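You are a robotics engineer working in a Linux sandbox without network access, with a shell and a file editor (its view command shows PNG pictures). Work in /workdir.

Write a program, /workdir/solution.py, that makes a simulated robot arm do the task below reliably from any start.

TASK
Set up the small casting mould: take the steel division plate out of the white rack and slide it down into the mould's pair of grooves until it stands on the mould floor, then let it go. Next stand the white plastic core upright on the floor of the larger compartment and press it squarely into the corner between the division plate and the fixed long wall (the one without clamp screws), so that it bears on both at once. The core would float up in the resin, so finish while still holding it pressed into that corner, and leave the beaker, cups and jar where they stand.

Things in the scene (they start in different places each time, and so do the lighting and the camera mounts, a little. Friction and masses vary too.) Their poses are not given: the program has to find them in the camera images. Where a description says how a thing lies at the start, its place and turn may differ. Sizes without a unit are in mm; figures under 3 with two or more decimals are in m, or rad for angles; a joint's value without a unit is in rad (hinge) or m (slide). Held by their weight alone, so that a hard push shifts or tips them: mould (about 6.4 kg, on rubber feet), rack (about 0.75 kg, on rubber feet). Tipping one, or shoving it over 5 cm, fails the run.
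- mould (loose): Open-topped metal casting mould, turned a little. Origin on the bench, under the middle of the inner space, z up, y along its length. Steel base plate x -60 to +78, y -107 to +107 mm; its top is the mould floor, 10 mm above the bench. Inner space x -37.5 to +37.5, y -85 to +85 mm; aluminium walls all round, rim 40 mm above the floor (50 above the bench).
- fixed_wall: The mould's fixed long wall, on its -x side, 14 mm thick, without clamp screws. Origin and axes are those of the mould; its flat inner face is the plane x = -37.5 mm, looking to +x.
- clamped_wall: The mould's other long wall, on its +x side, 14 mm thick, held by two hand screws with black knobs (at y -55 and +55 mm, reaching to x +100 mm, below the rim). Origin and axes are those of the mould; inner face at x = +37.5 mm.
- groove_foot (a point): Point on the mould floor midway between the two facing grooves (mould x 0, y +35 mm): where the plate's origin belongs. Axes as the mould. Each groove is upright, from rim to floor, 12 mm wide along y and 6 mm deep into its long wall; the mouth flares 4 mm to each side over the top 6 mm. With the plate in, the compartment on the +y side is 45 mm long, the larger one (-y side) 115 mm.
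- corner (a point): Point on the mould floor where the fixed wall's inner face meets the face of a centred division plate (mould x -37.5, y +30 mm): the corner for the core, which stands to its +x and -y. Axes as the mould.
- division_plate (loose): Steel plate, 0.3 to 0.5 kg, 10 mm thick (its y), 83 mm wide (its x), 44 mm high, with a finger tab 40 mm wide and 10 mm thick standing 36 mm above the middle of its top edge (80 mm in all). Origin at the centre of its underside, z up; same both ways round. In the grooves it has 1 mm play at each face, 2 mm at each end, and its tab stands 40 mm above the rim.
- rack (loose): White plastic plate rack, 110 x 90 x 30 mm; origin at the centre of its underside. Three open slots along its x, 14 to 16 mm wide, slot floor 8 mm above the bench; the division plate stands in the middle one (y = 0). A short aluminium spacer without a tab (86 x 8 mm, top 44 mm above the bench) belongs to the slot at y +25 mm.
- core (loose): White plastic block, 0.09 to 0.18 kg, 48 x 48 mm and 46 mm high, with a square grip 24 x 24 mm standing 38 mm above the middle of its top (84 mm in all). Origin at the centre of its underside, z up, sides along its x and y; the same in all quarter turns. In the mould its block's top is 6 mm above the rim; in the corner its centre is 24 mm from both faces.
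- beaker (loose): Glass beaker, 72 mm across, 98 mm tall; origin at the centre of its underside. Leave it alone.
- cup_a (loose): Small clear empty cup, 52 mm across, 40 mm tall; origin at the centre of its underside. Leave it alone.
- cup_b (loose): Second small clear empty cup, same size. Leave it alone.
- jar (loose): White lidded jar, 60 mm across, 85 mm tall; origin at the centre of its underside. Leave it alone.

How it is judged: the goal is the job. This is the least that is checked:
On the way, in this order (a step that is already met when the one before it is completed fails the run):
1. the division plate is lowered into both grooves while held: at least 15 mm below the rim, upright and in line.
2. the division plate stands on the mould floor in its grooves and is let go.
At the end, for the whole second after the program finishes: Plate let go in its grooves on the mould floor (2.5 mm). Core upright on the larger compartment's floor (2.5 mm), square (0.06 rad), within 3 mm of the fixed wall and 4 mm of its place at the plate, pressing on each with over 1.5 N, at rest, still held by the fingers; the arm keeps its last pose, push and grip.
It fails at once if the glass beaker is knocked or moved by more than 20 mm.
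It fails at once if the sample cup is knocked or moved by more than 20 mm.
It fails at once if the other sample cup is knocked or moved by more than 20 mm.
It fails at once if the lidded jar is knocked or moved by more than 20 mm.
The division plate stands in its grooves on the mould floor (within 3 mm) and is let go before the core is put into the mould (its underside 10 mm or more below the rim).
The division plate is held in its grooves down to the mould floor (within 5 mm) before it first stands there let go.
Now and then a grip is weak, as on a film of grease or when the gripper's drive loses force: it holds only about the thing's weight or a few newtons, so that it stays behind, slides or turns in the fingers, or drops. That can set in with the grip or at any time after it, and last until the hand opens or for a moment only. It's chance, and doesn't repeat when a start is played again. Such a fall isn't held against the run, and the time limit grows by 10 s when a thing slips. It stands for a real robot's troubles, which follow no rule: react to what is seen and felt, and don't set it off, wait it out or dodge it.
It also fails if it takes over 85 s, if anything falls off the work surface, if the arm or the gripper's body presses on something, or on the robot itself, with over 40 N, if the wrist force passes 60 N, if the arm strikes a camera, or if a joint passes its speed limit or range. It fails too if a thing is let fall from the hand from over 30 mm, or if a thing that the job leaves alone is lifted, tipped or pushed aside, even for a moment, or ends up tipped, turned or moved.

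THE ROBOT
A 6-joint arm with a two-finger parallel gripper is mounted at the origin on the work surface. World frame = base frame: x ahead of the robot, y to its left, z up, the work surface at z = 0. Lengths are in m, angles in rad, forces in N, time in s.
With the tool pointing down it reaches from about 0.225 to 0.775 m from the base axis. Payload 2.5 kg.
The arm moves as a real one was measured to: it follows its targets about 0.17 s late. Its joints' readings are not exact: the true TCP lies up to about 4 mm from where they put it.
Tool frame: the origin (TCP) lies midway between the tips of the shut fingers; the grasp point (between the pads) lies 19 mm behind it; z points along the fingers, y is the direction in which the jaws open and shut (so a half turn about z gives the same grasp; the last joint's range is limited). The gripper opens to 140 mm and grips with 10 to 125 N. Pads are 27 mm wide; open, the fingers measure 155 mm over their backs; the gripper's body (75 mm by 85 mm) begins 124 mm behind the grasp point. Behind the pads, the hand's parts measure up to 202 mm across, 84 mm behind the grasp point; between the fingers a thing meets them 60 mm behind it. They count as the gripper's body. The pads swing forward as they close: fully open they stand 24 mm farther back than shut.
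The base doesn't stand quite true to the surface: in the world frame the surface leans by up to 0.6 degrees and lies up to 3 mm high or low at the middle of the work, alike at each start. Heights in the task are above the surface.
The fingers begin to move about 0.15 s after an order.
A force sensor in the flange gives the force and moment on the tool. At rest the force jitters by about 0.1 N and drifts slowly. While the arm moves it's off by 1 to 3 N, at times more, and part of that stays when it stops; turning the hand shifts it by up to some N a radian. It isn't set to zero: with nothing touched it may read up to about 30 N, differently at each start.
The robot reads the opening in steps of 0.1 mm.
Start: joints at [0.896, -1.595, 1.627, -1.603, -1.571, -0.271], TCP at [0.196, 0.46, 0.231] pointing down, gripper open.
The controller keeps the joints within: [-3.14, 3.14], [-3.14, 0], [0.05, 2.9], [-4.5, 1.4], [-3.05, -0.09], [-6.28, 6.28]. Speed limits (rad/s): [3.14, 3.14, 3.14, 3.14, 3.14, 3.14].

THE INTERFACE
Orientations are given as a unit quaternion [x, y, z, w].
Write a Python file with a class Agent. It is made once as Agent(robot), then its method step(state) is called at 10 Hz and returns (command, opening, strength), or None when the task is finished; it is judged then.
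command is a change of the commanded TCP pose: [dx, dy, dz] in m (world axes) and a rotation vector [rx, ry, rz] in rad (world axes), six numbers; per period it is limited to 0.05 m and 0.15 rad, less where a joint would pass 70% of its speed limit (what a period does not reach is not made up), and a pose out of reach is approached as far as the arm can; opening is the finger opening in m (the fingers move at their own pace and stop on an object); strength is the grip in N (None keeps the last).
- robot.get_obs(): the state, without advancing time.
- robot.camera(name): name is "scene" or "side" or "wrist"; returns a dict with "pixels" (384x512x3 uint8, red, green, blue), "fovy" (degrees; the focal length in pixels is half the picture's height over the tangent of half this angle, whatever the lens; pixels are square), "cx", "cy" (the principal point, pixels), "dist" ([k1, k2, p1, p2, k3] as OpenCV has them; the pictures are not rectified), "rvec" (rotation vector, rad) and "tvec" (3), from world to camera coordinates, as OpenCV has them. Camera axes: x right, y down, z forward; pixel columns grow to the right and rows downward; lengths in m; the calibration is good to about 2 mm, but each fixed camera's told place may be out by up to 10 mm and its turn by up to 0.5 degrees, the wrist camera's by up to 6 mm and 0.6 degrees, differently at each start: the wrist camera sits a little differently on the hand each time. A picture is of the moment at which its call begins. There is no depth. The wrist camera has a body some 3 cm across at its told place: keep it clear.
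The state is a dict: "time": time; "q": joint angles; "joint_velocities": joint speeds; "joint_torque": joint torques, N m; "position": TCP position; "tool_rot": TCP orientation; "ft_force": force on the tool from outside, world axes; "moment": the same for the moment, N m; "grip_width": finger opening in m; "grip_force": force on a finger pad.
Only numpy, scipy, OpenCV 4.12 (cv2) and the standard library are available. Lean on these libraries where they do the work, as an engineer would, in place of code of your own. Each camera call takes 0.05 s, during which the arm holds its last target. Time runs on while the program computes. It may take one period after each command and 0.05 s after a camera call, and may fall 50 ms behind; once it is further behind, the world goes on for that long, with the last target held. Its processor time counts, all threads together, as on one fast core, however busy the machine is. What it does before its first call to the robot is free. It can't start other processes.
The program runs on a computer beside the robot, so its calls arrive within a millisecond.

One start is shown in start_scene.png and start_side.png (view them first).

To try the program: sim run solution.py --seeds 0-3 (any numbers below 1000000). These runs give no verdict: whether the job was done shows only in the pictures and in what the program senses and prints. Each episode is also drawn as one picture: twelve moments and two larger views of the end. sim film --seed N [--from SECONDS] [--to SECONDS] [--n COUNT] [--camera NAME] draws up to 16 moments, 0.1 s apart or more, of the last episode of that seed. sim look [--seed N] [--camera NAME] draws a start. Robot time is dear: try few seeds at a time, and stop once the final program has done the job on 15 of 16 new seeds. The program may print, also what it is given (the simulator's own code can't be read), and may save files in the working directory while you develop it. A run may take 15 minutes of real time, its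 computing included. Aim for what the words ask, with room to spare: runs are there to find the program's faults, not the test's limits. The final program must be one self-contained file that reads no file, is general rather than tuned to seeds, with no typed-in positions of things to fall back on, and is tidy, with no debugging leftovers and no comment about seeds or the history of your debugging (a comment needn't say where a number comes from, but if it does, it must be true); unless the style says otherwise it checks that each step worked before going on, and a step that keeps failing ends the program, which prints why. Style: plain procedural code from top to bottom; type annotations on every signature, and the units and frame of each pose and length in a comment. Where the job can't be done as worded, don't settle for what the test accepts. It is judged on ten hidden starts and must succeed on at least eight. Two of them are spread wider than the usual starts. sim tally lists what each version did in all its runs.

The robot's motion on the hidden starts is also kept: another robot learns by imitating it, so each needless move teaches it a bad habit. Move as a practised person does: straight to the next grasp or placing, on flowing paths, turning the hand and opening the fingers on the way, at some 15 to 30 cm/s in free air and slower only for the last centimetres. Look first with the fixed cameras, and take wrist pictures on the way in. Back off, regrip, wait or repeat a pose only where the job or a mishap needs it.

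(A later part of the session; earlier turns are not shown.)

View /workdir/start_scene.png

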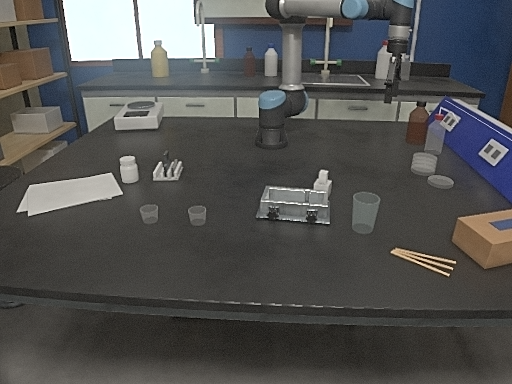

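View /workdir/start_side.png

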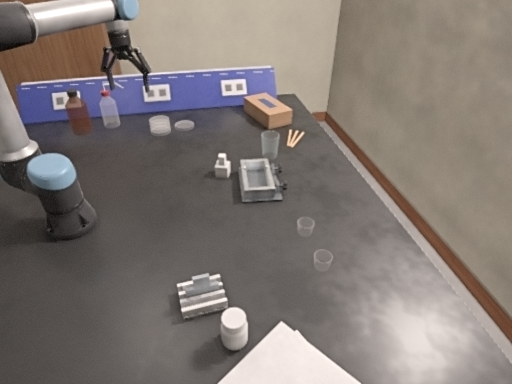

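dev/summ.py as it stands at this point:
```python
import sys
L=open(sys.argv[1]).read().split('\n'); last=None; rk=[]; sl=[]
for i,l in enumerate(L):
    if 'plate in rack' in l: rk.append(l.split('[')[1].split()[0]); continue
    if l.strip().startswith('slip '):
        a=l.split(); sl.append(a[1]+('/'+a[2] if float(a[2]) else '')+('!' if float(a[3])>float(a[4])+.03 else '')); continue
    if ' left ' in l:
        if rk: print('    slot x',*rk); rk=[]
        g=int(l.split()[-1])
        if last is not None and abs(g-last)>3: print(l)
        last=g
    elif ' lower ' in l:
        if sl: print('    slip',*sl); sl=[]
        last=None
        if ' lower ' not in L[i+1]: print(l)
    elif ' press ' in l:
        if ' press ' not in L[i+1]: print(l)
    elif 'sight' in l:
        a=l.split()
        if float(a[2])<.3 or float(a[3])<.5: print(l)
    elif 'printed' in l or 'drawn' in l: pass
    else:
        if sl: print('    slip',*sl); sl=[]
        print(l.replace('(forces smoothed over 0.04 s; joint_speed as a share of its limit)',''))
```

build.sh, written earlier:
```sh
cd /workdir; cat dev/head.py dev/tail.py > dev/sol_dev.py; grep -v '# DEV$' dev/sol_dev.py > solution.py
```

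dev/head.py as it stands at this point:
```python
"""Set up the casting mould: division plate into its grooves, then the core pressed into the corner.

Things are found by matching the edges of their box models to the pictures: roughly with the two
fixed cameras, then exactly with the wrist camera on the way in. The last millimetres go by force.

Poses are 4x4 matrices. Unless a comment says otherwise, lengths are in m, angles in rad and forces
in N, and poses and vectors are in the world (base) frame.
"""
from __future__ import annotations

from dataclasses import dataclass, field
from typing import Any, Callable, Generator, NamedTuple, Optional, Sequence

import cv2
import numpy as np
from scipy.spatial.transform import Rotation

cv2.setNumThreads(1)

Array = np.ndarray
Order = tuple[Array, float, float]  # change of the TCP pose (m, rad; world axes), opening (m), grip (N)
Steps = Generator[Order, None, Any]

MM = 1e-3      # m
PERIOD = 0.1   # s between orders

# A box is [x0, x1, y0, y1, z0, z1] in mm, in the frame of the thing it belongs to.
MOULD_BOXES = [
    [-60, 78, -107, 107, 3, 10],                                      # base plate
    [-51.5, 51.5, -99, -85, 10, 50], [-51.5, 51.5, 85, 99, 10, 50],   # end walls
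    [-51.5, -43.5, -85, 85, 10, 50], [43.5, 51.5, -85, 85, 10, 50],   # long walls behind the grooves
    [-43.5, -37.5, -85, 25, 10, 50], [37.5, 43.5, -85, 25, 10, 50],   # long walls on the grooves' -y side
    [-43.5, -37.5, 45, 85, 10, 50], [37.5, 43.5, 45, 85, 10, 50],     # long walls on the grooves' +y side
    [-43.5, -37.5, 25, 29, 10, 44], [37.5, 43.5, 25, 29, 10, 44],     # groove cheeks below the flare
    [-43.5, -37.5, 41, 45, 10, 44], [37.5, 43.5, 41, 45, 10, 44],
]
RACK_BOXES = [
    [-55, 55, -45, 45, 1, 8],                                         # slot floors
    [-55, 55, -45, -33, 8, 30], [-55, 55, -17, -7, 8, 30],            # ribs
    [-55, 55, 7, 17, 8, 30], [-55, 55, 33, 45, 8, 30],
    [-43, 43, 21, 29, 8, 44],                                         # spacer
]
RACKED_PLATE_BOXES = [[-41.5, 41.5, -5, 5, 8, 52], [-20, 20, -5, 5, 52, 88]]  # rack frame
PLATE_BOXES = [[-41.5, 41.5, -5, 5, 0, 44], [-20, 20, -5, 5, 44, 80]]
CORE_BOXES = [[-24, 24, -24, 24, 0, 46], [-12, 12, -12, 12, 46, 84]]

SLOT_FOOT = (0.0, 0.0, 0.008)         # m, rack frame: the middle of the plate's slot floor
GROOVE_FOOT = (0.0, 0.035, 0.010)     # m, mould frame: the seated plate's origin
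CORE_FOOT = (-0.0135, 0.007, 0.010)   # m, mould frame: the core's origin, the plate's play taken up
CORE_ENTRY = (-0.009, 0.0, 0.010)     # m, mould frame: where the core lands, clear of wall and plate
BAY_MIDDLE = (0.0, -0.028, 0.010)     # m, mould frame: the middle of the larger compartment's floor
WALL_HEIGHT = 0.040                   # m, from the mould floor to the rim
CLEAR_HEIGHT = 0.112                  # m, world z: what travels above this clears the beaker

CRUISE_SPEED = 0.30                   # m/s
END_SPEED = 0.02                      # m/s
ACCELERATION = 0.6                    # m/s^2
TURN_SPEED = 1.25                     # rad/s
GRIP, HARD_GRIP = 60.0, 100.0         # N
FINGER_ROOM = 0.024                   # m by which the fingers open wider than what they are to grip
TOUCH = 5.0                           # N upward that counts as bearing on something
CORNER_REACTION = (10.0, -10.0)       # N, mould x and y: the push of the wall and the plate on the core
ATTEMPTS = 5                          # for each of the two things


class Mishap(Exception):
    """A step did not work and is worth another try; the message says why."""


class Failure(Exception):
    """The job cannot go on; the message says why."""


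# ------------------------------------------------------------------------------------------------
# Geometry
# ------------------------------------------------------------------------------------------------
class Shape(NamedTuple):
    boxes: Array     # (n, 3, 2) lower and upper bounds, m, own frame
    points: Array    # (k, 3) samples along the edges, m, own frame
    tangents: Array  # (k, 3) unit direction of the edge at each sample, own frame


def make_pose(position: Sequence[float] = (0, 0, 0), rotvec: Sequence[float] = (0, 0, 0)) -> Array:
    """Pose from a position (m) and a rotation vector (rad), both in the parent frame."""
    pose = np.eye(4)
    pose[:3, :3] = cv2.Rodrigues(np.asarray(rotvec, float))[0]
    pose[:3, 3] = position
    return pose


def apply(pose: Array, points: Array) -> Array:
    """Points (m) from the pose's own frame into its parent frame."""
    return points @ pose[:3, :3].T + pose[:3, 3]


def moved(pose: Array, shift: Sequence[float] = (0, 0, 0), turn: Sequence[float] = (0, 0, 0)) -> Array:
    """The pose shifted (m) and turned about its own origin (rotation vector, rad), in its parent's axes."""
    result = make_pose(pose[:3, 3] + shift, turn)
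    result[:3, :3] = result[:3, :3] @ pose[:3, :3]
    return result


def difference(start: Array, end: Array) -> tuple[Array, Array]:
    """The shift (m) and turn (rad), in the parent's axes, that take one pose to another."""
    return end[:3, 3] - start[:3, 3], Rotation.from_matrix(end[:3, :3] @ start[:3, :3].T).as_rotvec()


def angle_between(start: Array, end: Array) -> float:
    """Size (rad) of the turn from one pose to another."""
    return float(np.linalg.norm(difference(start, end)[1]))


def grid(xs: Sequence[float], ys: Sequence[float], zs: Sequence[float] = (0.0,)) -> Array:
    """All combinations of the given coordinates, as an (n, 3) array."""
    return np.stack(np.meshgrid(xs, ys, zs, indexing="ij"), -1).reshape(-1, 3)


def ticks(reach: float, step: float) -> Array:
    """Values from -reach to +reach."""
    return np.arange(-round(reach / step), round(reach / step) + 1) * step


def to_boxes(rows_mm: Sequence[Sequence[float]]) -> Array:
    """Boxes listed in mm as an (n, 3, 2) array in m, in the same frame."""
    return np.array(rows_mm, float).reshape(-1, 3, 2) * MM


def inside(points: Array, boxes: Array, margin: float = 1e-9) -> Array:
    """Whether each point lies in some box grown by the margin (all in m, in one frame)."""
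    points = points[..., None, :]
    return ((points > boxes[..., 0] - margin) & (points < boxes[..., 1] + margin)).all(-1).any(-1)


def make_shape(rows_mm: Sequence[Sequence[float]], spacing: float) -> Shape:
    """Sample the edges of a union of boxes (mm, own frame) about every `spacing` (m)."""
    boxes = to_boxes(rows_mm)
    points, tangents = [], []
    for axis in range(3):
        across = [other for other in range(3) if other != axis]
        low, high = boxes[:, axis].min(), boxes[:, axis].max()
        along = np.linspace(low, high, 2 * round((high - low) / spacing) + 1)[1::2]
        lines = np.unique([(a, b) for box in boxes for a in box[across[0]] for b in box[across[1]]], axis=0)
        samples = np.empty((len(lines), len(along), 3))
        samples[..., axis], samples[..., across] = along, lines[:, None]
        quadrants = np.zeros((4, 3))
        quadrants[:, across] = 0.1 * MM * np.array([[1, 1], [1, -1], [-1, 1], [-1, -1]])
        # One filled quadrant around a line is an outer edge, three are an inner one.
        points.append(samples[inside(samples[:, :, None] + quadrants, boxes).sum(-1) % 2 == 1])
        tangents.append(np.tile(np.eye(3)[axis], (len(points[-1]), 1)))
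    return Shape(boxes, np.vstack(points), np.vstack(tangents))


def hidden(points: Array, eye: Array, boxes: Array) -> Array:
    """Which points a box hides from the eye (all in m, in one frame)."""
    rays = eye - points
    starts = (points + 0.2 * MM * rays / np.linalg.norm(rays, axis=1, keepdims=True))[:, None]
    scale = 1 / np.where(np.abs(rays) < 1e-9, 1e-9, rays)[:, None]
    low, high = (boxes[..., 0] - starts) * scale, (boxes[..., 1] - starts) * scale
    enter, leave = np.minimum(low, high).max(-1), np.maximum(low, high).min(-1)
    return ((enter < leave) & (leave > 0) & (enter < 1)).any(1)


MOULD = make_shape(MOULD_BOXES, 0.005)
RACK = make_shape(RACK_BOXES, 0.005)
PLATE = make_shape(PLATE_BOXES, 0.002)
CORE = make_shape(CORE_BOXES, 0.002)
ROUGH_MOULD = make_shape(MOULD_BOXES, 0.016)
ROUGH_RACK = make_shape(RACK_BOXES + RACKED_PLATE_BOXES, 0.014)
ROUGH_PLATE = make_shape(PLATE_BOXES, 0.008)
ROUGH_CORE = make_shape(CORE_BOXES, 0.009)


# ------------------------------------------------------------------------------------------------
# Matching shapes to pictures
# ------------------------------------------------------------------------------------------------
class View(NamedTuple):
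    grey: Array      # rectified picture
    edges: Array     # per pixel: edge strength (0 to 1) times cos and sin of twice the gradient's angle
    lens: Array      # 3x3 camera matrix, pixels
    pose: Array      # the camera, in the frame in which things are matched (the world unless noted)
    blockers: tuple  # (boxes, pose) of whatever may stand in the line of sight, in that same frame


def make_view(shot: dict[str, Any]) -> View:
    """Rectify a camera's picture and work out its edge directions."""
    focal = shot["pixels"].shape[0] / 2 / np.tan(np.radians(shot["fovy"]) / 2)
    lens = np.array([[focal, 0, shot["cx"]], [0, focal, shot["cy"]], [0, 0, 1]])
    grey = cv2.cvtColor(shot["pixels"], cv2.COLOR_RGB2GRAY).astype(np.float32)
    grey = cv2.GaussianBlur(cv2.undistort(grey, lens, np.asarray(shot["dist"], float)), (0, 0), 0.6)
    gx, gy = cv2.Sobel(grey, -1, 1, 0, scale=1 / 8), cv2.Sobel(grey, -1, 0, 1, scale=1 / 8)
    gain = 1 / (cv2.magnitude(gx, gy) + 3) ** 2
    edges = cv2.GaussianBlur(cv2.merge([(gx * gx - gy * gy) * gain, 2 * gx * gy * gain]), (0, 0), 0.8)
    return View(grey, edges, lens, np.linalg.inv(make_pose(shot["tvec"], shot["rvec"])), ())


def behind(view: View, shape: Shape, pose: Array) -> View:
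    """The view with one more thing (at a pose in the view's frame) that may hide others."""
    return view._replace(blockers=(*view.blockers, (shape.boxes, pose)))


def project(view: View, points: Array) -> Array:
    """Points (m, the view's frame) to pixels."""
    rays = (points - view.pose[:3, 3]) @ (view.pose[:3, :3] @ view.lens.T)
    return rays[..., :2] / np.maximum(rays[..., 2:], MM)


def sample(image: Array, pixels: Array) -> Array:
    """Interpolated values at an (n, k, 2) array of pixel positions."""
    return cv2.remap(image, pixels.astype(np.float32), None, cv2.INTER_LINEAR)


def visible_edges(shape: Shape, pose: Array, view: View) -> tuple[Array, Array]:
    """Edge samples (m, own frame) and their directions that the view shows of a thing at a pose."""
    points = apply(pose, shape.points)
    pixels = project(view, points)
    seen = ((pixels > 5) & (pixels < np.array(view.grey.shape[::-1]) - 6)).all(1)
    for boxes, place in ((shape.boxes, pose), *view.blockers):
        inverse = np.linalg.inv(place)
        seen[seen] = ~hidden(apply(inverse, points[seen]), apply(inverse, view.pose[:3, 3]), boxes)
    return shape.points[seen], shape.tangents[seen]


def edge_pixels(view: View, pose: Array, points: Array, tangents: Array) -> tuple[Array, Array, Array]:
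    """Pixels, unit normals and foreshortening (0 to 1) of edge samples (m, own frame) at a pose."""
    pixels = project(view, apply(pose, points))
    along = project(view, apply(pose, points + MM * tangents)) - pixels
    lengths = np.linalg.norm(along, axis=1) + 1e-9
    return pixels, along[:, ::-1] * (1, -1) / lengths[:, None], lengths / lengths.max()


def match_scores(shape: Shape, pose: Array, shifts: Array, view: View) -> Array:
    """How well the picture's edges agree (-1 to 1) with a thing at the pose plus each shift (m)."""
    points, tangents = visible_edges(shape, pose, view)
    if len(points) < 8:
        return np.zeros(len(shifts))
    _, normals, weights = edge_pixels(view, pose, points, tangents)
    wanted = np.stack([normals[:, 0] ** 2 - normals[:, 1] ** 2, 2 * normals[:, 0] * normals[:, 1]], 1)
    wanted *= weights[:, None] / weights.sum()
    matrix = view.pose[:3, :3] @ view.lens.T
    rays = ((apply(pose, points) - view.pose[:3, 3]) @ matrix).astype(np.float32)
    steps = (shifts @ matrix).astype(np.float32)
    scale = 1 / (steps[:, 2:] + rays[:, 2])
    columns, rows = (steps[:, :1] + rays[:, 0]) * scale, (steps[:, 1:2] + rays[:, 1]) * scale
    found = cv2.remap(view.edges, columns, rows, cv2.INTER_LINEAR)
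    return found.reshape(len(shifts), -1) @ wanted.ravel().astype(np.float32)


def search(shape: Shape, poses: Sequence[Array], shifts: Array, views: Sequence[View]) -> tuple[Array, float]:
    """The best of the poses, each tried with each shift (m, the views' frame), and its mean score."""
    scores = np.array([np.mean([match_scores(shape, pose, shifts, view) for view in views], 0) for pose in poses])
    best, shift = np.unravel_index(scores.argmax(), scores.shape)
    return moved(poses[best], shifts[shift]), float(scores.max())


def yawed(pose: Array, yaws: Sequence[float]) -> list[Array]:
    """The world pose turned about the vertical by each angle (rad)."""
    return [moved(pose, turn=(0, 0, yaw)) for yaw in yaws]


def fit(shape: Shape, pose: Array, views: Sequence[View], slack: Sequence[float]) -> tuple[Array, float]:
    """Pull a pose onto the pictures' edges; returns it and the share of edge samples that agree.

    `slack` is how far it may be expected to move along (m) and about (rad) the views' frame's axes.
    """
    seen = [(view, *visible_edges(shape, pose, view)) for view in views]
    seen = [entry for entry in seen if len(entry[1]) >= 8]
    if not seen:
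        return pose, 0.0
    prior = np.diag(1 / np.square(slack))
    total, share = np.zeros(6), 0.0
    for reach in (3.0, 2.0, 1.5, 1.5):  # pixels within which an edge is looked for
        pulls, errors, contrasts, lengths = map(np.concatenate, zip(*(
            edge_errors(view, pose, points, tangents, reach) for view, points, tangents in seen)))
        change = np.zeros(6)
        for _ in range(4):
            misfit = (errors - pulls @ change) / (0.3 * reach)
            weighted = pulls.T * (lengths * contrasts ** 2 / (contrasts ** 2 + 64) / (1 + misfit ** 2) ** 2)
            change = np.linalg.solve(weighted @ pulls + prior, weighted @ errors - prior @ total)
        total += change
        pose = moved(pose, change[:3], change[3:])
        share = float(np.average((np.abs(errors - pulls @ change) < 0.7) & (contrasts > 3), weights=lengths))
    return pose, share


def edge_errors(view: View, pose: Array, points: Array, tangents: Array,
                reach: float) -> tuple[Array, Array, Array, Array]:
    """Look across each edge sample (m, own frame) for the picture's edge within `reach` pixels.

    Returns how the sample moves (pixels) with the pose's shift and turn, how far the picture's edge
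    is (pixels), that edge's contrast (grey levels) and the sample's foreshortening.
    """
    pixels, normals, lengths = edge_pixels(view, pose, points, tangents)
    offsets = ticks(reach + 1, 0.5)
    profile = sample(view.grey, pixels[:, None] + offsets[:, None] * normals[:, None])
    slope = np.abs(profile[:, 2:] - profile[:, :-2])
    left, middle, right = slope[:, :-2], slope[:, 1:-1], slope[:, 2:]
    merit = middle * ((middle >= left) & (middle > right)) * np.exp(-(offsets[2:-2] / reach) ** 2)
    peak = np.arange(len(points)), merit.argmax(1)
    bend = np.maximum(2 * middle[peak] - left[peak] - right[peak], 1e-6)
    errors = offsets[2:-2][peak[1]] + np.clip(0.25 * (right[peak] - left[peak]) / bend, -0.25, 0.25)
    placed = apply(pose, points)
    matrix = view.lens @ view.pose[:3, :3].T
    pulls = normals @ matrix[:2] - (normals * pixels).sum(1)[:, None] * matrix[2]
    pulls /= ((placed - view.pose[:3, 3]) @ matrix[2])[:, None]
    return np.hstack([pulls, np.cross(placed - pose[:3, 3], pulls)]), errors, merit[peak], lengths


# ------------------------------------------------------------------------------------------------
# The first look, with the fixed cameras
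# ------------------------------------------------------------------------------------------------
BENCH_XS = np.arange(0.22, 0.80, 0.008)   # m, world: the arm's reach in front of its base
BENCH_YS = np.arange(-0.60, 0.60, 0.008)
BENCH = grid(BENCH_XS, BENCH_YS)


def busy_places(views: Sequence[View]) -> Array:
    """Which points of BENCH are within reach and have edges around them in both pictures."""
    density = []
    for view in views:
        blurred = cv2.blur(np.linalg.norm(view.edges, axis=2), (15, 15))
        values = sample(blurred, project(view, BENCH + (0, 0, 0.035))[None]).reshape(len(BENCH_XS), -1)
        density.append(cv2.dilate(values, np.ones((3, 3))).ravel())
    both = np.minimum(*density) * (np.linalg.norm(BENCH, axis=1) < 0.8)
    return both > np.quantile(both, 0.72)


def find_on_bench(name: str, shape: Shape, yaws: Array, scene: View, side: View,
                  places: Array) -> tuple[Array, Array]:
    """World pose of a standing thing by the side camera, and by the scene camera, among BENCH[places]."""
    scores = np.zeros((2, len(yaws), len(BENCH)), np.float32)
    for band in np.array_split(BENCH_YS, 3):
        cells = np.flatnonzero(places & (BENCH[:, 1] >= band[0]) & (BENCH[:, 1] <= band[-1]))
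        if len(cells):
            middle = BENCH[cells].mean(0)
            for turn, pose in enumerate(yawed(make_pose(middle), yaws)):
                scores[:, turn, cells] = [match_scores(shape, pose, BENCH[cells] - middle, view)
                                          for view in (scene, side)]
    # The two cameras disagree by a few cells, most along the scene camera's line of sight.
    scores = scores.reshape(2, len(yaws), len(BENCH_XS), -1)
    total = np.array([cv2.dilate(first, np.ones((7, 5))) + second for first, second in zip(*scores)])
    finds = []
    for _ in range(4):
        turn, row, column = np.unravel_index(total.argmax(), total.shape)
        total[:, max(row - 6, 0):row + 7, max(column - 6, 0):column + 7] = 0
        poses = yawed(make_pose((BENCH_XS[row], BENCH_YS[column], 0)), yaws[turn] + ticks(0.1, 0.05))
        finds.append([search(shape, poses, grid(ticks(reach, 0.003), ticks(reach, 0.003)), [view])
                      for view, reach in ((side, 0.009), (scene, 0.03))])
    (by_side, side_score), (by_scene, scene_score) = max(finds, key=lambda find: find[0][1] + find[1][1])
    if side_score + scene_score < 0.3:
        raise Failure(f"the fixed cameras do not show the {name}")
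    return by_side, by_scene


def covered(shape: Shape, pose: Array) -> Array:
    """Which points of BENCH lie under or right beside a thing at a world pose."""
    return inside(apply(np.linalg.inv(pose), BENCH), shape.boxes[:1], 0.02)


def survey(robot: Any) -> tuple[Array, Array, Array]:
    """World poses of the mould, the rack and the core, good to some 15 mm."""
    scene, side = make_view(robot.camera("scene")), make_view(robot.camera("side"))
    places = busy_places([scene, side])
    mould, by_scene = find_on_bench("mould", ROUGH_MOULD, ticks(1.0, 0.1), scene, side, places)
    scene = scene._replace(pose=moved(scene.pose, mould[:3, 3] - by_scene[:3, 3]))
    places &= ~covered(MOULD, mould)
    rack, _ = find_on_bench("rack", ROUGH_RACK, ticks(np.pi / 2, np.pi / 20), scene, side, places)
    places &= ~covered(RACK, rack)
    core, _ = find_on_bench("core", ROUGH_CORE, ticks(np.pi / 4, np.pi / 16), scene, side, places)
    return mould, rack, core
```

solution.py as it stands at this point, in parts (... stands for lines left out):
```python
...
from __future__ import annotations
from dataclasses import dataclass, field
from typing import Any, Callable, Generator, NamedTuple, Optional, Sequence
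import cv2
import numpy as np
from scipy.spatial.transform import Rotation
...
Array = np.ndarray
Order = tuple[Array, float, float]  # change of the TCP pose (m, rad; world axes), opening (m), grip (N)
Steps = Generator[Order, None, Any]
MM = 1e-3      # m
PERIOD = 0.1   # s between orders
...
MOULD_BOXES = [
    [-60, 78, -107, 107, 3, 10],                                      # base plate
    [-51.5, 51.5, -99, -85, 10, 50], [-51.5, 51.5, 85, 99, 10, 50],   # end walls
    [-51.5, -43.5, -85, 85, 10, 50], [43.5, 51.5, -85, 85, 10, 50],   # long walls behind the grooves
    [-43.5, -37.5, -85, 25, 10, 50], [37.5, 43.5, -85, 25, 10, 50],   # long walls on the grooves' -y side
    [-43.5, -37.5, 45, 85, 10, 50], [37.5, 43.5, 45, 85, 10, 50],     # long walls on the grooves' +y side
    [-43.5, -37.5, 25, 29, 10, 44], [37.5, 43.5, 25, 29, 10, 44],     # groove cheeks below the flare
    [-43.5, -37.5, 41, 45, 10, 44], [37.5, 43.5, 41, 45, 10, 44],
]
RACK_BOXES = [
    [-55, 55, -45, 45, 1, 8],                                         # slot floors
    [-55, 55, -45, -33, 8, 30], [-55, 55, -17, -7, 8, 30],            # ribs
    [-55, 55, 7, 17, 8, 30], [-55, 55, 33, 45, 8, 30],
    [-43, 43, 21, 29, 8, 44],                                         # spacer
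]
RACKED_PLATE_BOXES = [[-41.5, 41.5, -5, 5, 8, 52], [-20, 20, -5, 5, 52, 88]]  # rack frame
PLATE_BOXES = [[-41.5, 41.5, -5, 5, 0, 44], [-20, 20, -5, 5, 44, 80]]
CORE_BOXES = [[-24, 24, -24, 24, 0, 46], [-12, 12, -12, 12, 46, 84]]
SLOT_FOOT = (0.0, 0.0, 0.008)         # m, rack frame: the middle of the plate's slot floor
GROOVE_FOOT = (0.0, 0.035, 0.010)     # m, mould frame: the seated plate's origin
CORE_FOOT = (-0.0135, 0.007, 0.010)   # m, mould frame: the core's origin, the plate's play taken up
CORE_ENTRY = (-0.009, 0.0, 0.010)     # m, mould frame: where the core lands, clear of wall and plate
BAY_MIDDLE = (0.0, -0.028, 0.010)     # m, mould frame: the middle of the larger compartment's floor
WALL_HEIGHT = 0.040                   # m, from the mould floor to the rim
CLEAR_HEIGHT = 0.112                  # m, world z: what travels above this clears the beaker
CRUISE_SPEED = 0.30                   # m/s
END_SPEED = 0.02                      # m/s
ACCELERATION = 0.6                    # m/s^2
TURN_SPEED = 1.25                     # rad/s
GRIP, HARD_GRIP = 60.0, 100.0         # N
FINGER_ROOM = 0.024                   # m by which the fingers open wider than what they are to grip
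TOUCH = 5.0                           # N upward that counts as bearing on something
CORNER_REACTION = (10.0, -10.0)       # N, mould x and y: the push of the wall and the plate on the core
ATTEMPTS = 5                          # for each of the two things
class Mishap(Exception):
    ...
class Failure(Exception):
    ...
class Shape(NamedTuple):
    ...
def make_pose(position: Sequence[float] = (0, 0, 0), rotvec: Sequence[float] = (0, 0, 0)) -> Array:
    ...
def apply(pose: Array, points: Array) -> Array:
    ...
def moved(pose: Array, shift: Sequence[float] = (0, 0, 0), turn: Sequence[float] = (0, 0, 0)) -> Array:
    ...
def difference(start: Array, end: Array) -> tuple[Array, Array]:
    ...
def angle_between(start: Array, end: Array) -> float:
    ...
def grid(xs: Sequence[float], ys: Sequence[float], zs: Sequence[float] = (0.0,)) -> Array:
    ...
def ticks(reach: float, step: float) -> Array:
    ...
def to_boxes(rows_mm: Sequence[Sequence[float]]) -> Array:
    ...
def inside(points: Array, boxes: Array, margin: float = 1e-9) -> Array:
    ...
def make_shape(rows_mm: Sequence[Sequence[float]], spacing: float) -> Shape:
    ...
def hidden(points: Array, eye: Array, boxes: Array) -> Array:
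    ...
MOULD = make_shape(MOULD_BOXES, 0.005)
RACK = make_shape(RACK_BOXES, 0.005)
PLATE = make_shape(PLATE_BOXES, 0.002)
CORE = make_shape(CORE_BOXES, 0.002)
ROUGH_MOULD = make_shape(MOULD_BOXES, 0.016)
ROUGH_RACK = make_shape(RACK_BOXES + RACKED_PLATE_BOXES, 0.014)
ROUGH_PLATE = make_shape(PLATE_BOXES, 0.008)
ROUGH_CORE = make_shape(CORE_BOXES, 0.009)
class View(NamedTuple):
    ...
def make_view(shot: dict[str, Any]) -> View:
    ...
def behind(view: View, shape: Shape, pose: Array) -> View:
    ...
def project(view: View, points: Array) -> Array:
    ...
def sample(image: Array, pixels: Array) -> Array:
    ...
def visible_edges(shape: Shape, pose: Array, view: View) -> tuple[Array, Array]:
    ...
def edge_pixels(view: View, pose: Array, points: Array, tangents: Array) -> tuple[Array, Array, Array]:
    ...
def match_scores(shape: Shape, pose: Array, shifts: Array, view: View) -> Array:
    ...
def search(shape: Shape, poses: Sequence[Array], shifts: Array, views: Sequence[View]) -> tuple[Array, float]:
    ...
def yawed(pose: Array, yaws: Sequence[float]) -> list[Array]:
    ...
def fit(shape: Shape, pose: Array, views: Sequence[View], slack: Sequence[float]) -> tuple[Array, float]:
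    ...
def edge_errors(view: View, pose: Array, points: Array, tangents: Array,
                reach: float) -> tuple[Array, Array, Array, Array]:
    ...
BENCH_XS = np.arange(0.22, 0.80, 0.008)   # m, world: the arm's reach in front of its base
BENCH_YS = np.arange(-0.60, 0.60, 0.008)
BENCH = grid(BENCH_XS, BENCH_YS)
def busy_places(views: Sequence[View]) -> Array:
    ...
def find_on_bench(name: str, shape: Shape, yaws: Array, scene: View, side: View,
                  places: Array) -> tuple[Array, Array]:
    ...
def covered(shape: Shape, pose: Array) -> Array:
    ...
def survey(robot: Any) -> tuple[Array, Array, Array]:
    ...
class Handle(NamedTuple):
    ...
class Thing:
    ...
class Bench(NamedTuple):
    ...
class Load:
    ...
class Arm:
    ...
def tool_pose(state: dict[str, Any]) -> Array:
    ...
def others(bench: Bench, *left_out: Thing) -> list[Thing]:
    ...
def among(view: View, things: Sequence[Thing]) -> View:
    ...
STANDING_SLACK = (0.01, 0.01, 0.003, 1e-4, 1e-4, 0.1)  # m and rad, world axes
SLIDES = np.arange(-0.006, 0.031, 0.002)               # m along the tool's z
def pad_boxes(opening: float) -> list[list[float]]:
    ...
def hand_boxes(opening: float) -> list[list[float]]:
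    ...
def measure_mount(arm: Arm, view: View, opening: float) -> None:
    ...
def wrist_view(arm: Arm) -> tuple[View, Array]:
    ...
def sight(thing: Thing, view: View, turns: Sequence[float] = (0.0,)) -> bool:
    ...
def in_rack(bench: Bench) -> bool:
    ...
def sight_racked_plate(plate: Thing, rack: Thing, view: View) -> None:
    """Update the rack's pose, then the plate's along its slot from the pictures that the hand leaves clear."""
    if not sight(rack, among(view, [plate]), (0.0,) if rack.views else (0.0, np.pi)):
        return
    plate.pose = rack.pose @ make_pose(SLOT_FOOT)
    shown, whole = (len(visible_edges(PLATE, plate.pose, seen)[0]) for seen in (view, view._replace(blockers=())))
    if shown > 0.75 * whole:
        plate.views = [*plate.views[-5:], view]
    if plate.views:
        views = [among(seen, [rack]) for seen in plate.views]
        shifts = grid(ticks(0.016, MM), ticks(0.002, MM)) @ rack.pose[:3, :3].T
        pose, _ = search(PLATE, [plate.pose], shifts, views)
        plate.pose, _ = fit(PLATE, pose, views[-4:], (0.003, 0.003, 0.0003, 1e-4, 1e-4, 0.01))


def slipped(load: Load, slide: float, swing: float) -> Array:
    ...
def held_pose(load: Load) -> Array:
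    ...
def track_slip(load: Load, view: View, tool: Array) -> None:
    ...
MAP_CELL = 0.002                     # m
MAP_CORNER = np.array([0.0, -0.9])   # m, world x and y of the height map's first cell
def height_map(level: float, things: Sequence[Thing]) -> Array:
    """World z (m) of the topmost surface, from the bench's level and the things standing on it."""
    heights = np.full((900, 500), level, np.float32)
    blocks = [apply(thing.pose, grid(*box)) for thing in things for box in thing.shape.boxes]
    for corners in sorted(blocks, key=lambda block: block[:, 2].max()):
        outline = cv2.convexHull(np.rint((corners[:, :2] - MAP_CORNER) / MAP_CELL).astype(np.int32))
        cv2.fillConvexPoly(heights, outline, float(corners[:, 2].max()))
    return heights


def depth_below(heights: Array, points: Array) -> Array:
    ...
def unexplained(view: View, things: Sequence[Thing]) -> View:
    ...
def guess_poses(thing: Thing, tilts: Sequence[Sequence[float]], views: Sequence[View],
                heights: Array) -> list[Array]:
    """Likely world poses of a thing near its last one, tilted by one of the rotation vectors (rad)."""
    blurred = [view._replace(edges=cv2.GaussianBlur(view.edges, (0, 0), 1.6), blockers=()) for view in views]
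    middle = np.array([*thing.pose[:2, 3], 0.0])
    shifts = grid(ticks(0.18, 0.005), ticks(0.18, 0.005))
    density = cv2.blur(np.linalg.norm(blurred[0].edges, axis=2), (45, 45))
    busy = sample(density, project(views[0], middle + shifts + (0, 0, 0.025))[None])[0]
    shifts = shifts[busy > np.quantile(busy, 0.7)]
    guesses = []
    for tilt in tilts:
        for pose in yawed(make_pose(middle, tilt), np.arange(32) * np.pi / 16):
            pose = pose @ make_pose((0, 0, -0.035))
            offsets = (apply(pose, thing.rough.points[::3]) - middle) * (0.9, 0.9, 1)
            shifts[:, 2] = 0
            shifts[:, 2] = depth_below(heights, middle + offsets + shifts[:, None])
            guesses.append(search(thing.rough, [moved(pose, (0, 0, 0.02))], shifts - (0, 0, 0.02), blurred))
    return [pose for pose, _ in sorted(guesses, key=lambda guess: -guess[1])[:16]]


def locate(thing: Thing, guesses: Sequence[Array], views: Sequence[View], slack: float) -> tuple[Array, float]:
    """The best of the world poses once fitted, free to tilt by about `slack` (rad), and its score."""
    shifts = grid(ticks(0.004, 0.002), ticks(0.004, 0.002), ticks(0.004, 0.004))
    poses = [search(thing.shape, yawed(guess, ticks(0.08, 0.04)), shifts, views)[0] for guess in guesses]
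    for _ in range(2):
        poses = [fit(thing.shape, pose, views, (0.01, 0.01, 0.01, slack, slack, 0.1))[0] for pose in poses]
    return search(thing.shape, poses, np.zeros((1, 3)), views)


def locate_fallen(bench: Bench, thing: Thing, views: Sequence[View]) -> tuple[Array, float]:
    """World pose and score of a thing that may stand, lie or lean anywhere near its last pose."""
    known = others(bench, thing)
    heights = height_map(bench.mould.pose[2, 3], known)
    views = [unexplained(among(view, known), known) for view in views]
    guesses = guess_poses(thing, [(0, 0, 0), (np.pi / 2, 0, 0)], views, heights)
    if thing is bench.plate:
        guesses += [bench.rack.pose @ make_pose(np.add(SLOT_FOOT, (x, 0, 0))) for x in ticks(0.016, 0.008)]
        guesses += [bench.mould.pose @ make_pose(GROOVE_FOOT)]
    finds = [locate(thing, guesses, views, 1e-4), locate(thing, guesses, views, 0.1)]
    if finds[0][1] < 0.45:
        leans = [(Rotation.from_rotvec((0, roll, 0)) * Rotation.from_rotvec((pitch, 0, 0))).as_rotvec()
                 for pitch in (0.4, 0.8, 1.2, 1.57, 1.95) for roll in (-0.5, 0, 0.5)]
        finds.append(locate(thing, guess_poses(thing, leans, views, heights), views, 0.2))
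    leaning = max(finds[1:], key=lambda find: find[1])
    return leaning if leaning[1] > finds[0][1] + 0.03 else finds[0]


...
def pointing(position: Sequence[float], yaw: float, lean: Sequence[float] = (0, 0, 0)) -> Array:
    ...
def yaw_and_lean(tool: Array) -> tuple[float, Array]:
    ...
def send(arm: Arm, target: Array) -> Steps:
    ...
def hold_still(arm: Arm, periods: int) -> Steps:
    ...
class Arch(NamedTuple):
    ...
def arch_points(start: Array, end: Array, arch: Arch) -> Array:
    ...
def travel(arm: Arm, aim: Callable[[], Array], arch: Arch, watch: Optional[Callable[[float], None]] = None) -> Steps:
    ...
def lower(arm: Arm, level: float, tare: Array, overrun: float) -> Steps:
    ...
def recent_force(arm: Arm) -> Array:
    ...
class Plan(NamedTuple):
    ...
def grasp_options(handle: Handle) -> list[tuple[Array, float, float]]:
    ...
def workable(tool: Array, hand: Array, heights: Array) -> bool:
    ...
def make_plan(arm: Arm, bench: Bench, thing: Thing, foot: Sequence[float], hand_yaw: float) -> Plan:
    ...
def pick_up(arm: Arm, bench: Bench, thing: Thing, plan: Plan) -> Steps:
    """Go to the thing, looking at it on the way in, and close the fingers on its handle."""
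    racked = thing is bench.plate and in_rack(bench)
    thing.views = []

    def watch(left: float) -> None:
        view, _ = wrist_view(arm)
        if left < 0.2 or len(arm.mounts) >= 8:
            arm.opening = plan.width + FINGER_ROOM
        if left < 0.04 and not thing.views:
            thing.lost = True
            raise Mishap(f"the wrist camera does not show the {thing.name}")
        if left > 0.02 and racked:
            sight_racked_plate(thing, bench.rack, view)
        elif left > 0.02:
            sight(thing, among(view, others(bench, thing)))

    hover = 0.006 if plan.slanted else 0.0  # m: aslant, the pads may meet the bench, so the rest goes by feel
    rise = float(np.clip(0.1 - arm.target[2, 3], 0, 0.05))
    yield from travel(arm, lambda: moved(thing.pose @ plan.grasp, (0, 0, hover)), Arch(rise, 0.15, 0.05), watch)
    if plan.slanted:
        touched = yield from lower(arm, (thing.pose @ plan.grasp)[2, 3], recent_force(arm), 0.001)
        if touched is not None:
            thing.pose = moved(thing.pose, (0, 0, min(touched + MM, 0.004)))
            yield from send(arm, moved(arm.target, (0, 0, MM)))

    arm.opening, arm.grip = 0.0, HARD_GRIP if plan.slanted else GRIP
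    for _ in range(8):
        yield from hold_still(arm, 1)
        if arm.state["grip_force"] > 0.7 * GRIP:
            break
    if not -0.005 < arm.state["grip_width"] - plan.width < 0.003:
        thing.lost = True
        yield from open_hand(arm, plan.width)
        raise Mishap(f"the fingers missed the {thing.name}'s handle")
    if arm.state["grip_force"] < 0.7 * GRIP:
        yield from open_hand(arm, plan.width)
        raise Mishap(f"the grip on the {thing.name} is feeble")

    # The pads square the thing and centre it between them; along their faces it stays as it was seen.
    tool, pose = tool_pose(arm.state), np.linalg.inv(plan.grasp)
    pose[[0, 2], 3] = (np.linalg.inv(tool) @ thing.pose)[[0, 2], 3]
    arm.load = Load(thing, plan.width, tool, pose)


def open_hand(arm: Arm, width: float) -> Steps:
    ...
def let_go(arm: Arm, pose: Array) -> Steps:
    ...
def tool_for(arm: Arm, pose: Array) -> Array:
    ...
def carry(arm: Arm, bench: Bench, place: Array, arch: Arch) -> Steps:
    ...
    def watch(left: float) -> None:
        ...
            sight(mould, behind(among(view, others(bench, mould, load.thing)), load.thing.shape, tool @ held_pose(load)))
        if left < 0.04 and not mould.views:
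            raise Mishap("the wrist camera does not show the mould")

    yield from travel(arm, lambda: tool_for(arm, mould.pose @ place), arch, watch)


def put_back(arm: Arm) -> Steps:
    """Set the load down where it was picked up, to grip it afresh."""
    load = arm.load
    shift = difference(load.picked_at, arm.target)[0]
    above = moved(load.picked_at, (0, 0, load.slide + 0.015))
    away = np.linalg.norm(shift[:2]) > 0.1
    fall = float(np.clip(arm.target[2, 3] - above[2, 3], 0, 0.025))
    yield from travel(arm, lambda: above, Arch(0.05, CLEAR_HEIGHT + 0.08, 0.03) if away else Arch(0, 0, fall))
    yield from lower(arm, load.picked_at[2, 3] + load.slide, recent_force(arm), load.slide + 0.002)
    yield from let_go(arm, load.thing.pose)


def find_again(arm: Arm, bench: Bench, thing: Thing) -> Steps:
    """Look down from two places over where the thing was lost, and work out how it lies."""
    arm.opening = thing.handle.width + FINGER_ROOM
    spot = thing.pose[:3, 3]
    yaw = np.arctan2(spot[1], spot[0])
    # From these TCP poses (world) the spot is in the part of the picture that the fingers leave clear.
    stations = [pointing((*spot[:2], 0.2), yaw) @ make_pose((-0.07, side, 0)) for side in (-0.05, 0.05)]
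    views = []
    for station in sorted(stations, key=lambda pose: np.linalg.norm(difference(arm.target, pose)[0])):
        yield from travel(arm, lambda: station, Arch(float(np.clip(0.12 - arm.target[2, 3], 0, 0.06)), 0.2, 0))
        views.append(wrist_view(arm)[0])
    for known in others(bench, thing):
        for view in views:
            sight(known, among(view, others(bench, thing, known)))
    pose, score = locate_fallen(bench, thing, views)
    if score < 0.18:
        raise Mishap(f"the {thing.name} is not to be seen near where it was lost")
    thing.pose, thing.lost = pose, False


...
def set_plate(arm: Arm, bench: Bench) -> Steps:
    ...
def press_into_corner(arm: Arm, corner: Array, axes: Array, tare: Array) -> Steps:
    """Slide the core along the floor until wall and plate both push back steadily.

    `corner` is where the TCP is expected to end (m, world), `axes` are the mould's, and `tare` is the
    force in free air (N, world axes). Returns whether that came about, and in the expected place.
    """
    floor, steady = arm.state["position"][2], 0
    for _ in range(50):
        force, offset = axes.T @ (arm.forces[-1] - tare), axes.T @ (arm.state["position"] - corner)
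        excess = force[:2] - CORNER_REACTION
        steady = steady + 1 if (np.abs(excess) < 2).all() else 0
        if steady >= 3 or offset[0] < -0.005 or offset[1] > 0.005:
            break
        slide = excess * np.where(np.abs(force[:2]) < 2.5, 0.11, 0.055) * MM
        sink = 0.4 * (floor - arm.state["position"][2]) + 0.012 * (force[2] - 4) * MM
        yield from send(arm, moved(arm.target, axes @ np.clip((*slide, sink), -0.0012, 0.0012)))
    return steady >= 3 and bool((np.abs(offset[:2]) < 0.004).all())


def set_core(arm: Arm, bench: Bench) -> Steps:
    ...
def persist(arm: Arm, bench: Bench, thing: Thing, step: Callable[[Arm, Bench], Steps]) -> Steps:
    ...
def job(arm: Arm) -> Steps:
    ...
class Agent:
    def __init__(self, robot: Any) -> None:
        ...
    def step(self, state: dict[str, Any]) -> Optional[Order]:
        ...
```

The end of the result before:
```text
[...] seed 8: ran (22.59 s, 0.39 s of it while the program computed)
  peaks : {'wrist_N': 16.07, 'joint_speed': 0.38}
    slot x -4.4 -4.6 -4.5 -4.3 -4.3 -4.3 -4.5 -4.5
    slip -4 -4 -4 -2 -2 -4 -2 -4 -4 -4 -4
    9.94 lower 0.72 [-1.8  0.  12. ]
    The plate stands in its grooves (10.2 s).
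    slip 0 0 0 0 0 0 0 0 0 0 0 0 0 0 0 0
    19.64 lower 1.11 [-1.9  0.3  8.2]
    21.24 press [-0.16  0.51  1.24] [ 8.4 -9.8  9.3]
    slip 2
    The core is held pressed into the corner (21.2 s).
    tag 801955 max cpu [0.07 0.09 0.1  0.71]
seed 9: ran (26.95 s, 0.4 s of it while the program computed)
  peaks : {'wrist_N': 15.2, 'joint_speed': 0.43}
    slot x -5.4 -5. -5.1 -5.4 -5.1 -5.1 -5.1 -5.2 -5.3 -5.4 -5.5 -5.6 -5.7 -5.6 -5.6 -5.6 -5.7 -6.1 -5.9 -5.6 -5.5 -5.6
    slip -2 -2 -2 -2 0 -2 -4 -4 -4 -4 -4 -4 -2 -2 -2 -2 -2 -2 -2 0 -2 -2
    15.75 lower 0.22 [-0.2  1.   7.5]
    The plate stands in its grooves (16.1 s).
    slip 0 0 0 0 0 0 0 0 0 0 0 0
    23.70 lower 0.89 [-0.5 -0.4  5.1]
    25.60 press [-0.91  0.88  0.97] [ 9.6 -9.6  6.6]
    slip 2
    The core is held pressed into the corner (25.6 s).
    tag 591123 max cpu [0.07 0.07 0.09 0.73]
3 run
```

```bash
cd /workdir; python3 - <<'E'
s=open('dev/tail.py').read()
s=s.replace('''(0.0,) if rack.views else (0.0, np.pi)):
        return
    plate.pose = rack.pose @ make_pose(SLOT_FOOT)
''','''(0.0,) if len(rack.views) >= 3 else (0.0, np.pi)):
        return
    either_way = yawed(rack.pose @ make_pose(SLOT_FOOT), (0.0, np.pi))
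    plate.pose = min(either_way, key=lambda pose: angle_between(pose, plate.pose))
''')
s=s.replace('0.4 * (floor - arm.state["position"][2]) + 0.012 * (force[2] - 4) * MM','0.2 * (floor - arm.state["position"][2]) + 0.015 * (force[2] - 3) * MM')
s=s.replace("0.11, 0.055","0.09, 0.055")
open('dev/tail.py','w').write(s)
h=open('dev/head.py').read().replace("(10.0, -10.0)  ","(12.0, -12.0)  "); open('dev/head.py','w').write(h)
E
sh dev/build.sh
echo '[{"thing":"plate","step":1,"len":6},{"thing":"plate","step":20,"len":2},{"thing":"core","step":11,"len":2}]' > dev/inject.json
sim run dev/rec.py --seeds 3 > /tmp/o.txt; python3 dev/summ.py /tmp/o.txt; tail -2 /tmp/o.txt
```

```text
seed 3: stopped at 7.17 s: the force at the wrist passed 60 N (7.17 s, 0.31 s of it while the program computed)
  peaks : {'wrist_N': 60.96, 'joint_speed': 0.25}
    slot x 1.6 1.9 1.8 1.2 1.2 0.9
    slip 0
    INJECT {'thing': 'plate', 'step': 1, 'len': 6} 6.1083 [ 0.57838525 -0.38521194  0.05163555]
    6.36 left 0.555 grip 0.0136 0
    slip 2 -2
    At 6.6 s the plate is slipping in the fingers.
    At 7.1 s the plate slipped out of the fingers.
1 run

seed 3 drawn, picture: /workdir/pics/film_25_3.png
1 run
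```

```bash
cd /workdir; sim film --seed 3 --from 6.1 --to 7.2 --n 12 --camera wrist; tail -25 /tmp/o.txt
```

```text
picture: /workdir/pics/part_0_3.png
  printed:
       sight rack 0.53 0.71 [ 574.9 -384.3   -3.2] -0.122
       plate in rack [1.6 0.  8. ] 274 274
       sight rack 0.53 0.70 [ 575.7 -385.2   -4.1] -0.122
       plate in rack [1.9 0.7 8. ] 248 248
       sight rack 0.52 0.70 [ 576.3 -385.1   -4. ] -0.121
       plate in rack [1.8 0.5 8. ] 224 224
       sight rack 0.55 0.64 [ 577.  -385.    -3.1] -0.12
       plate in rack [1.2 0.2 7.9] 245 245
       sight rack 0.64 0.88 [ 577.5 -385.2   -3. ] -0.121
       plate in rack [1.2 0.4 7.9] 260 270
       sight rack 0.62 0.61 [ 577.6 -385.4   -3.2] -0.121
       plate in rack [0.9 0.3 8. ] 269 269
    6.11 left 0.573 grip 0.0081 61
       slip 0 0.00 0.24 0.24
    INJECT {'thing': 'plate', 'step': 1, 'len': 6} 6.1083 [ 0.57838525 -0.38521194  0.05163555]
    6.36 left 0.555 grip 0.0136 0
       slip 2 0.00 0.25 0.25
    6.61 left 0.513 grip 0.0140 0
       slip -2 0.00 0.11 0.11
    At 6.6 s the plate is slipping in the fingers.
    At 7.1 s the plate slipped out of the fingers.
       sight rack 0.61 0.74 [ 577.6 -385.7   -3.5] -0.118
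seed 3 drawn, picture: /workdir/pics/film_25_3.png
1 run
```

View /workdir/pics/part_0_3.png

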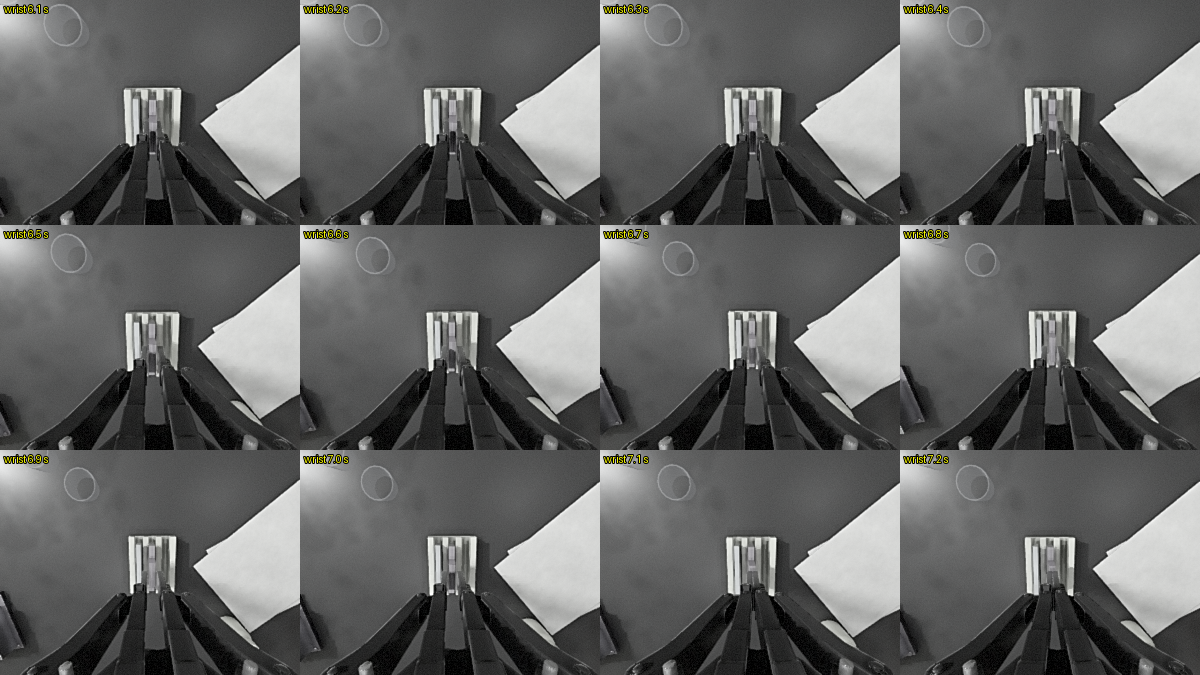

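```bash
cd /workdir; python3 - <<'E'
s=open('dev/tail.py').read()
a=s.index('def put_back'); b=s.index('def find_again')
s=s[:a]+'''def put_back(arm: Arm) -> Steps:
    """Set the load down where it was picked up, to grip it afresh."""
    load = arm.load
    yield from hold_still(arm, 3)
    # However far it has slid, it hangs free from this world pose; the rest of the way goes by feel.
    above = moved(load.picked_at, (0, 0, 0.04))
    shift = difference(above, arm.target)[0]
    if np.linalg.norm(shift[:2]) > 0.1:
        yield from travel(arm, lambda: above, Arch(0.05, CLEAR_HEIGHT + 0.08, 0.03))
    elif np.linalg.norm(shift[:2]) > MM or shift[2] > 0:
        yield from travel(arm, lambda: above, Arch(0, 0, float(np.clip(shift[2], 0, 0.02))))
    yield from lower(arm, load.picked_at[2, 3], recent_force(arm), 0.0)
    yield from let_go(arm, load.thing.pose)


'''+s[b:]
open('dev/tail.py','w').write(s)
E
sh dev/build.sh
sim run dev/rec.py --seeds 3 > /tmp/o.txt; python3 dev/summ.py /tmp/o.txt; tail -2 /tmp/o.txt
```

```text
seed 3: stopped at 14.07 s: the force at the wrist passed 60 N (14.07 s, 2.23 s of it while the program computed)
  peaks : {'wrist_N': 63.17, 'joint_speed': 0.4}
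    slot x 1.6 1.8 1.9 1.3 1.3 1.2
    slip 0
    INJECT {'thing': 'plate', 'step': 1, 'len': 6} 6.0833 [ 0.57861234 -0.38516056  0.05167793]
    6.33 left 0.555 grip 0.0136 0
    slip 2 0
    At 6.6 s the plate is slipping in the fingers.
    At 7.0 s the plate slipped out of the fingers.
    At 7.3 s the wrist camera does not show the plate.
       finds [0.25, 0.34, 0.31]
       found [ 500.3 -515.9  -12.5] [-0.01 -0.08  1.  ] 0.34
       sight plate 0.40 0.46 [ 443.5 -542.2  -13. ] 0.595
       sight plate 0.38 0.42 [ 445.7 -541.7  -12.7] 0.553
       sight plate 0.38 0.47 [ 444.5 -541.7  -12.8] 0.595
       sight plate 0.38 0.35 [ 451.2 -539.   -12.6] 0.596
       sight plate 0.32 0.39 [ 455.5 -536.8  -13.3] 0.617
1 run

seed 3 drawn, picture: /workdir/pics/film_26_3.png
1 run
```

```bash
cd /workdir; python3 - <<'E'
s=open('dev/tail.py').read()
s=s.replace('''    hover = 0.006 if plan.slanted else 0.0  # m: aslant, the pads may meet the bench, so the rest goes by feel
    rise = float(np.clip(0.1 - arm.target[2, 3], 0, 0.05))
    yield from travel(arm, lambda: moved(thing.pose @ plan.grasp, (0, 0, hover)), Arch(rise, 0.15, 0.05), watch)
    if plan.slanted:
''','''    hover = 0.01 if thing.pose[2, 2] < 0.99 else 0.0  # m: the pads may meet what a fallen thing lies on
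    rise = float(np.clip(0.125 - arm.target[2, 3], 0, 0.05))
    yield from travel(arm, lambda: moved(thing.pose @ plan.grasp, (0, 0, hover)), Arch(rise, 0.15, 0.05), watch)
    if hover:
''')
s=s.replace('''            offsets = (apply(pose, thing.rough.points[::3]) - middle) * (0.9, 0.9, 1)
            shifts[:, 2] = 0
            shifts[:, 2] = depth_below(heights, middle + offsets + shifts[:, None])
''','''            shifts[:, 2] = 0
            shifts[:, 2] = depth_below(heights, apply(pose, thing.rough.points[::3]) + shifts[:, None])
''')
s=s.replace("    return heights\n","    return cv2.erode(heights, np.ones((3, 3)))\n")
s=s.replace('''def locate(thing: Thing, guesses: Sequence[Array], views: Sequence[View], slack: float) -> tuple[Array, float]:
    """The best of the world poses once fitted, free to tilt by about `slack` (rad), and its score."""''','''def locate(thing: Thing, guesses: Sequence[Array], views: Sequence[View], heights: Array,
           slack: float) -> tuple[Array, float]:
    """The best world pose, and its score, that rests on the height map once fitted with `slack` (rad) to tilt."""''')
s=s.replace('''    return search(thing.shape, poses, np.zeros((1, 3)), views)
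''','''    poses = [pose for pose in poses if abs(depth_below(heights, apply(pose, thing.shape.points)[None])[0]) < 0.007]
    return search(thing.shape, poses, np.zeros((1, 3)), views) if poses else (thing.pose, 0.0)
''')
s=s.replace("guesses, views, 1e-4)","guesses, views, heights, 1e-4)").replace("guesses, views, 0.1)","guesses, views, heights, 0.1)").replace("heights), views, 0.2)","heights), views, heights, 0.2)")
open('dev/tail.py','w').write(s)
E
sh dev/build.sh
sim run dev/rec.py --seeds 3 > /tmp/o.txt; python3 dev/summ.py /tmp/o.txt; tail -2 /tmp/o.txt
```

```text
seed 3: ran (29.42 s, 1.62 s of it while the program computed)
  peaks : {'wrist_N': 56.92, 'joint_speed': 0.49}
    slot x 1.6 1.8 1.8 1.5 1.2 1.1
    slip 0
    INJECT {'thing': 'plate', 'step': 1, 'len': 6} 6.1 [ 0.57854183 -0.38521743  0.051544  ]
    6.35 left 0.555 grip 0.0136 0
    slip 2 -2
    At 6.6 s the plate is slipping in the fingers.
    At 7.0 s the plate slipped out of the fingers.
    slot x 0.5 0.5
    8.75 left 0.572 grip 0.0080 61
    slip 0 0 0 0 0 0
    INJECT {'thing': 'plate', 'step': 20, 'len': 2} 10.15 [ 0.54388423 -0.2361922   0.15886481]
    10.50 left 0.212 grip 0.0140 0
    slip 0 0
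    At 10.7 s the plate slipped out of the fingers.
       finds [0.69, 0.69]
       found [ 486.7 -162.3    2.6] [-0.  1.  0.] 0.69
    17.89 lower -1.58 [0.9 0.4 0.6]
    At 18.5 s the fingers missed the plate's handle.
       finds [0.72, 0.72]
       found [ 487.  -162.8    3.1] [-0.  1.  0.] 0.72
    27.52 lower -1.55 [-0.8 -0.5 -0.9]
    At 28.1 s the fingers missed the plate's handle.
    Stopped: 5 attempts to set the plate have failed.
    tag 809212 max cpu [0.09 1.08 1.75 2.18]
1 run

seed 3 drawn, picture: /workdir/pics/film_27_3.png
1 run
```

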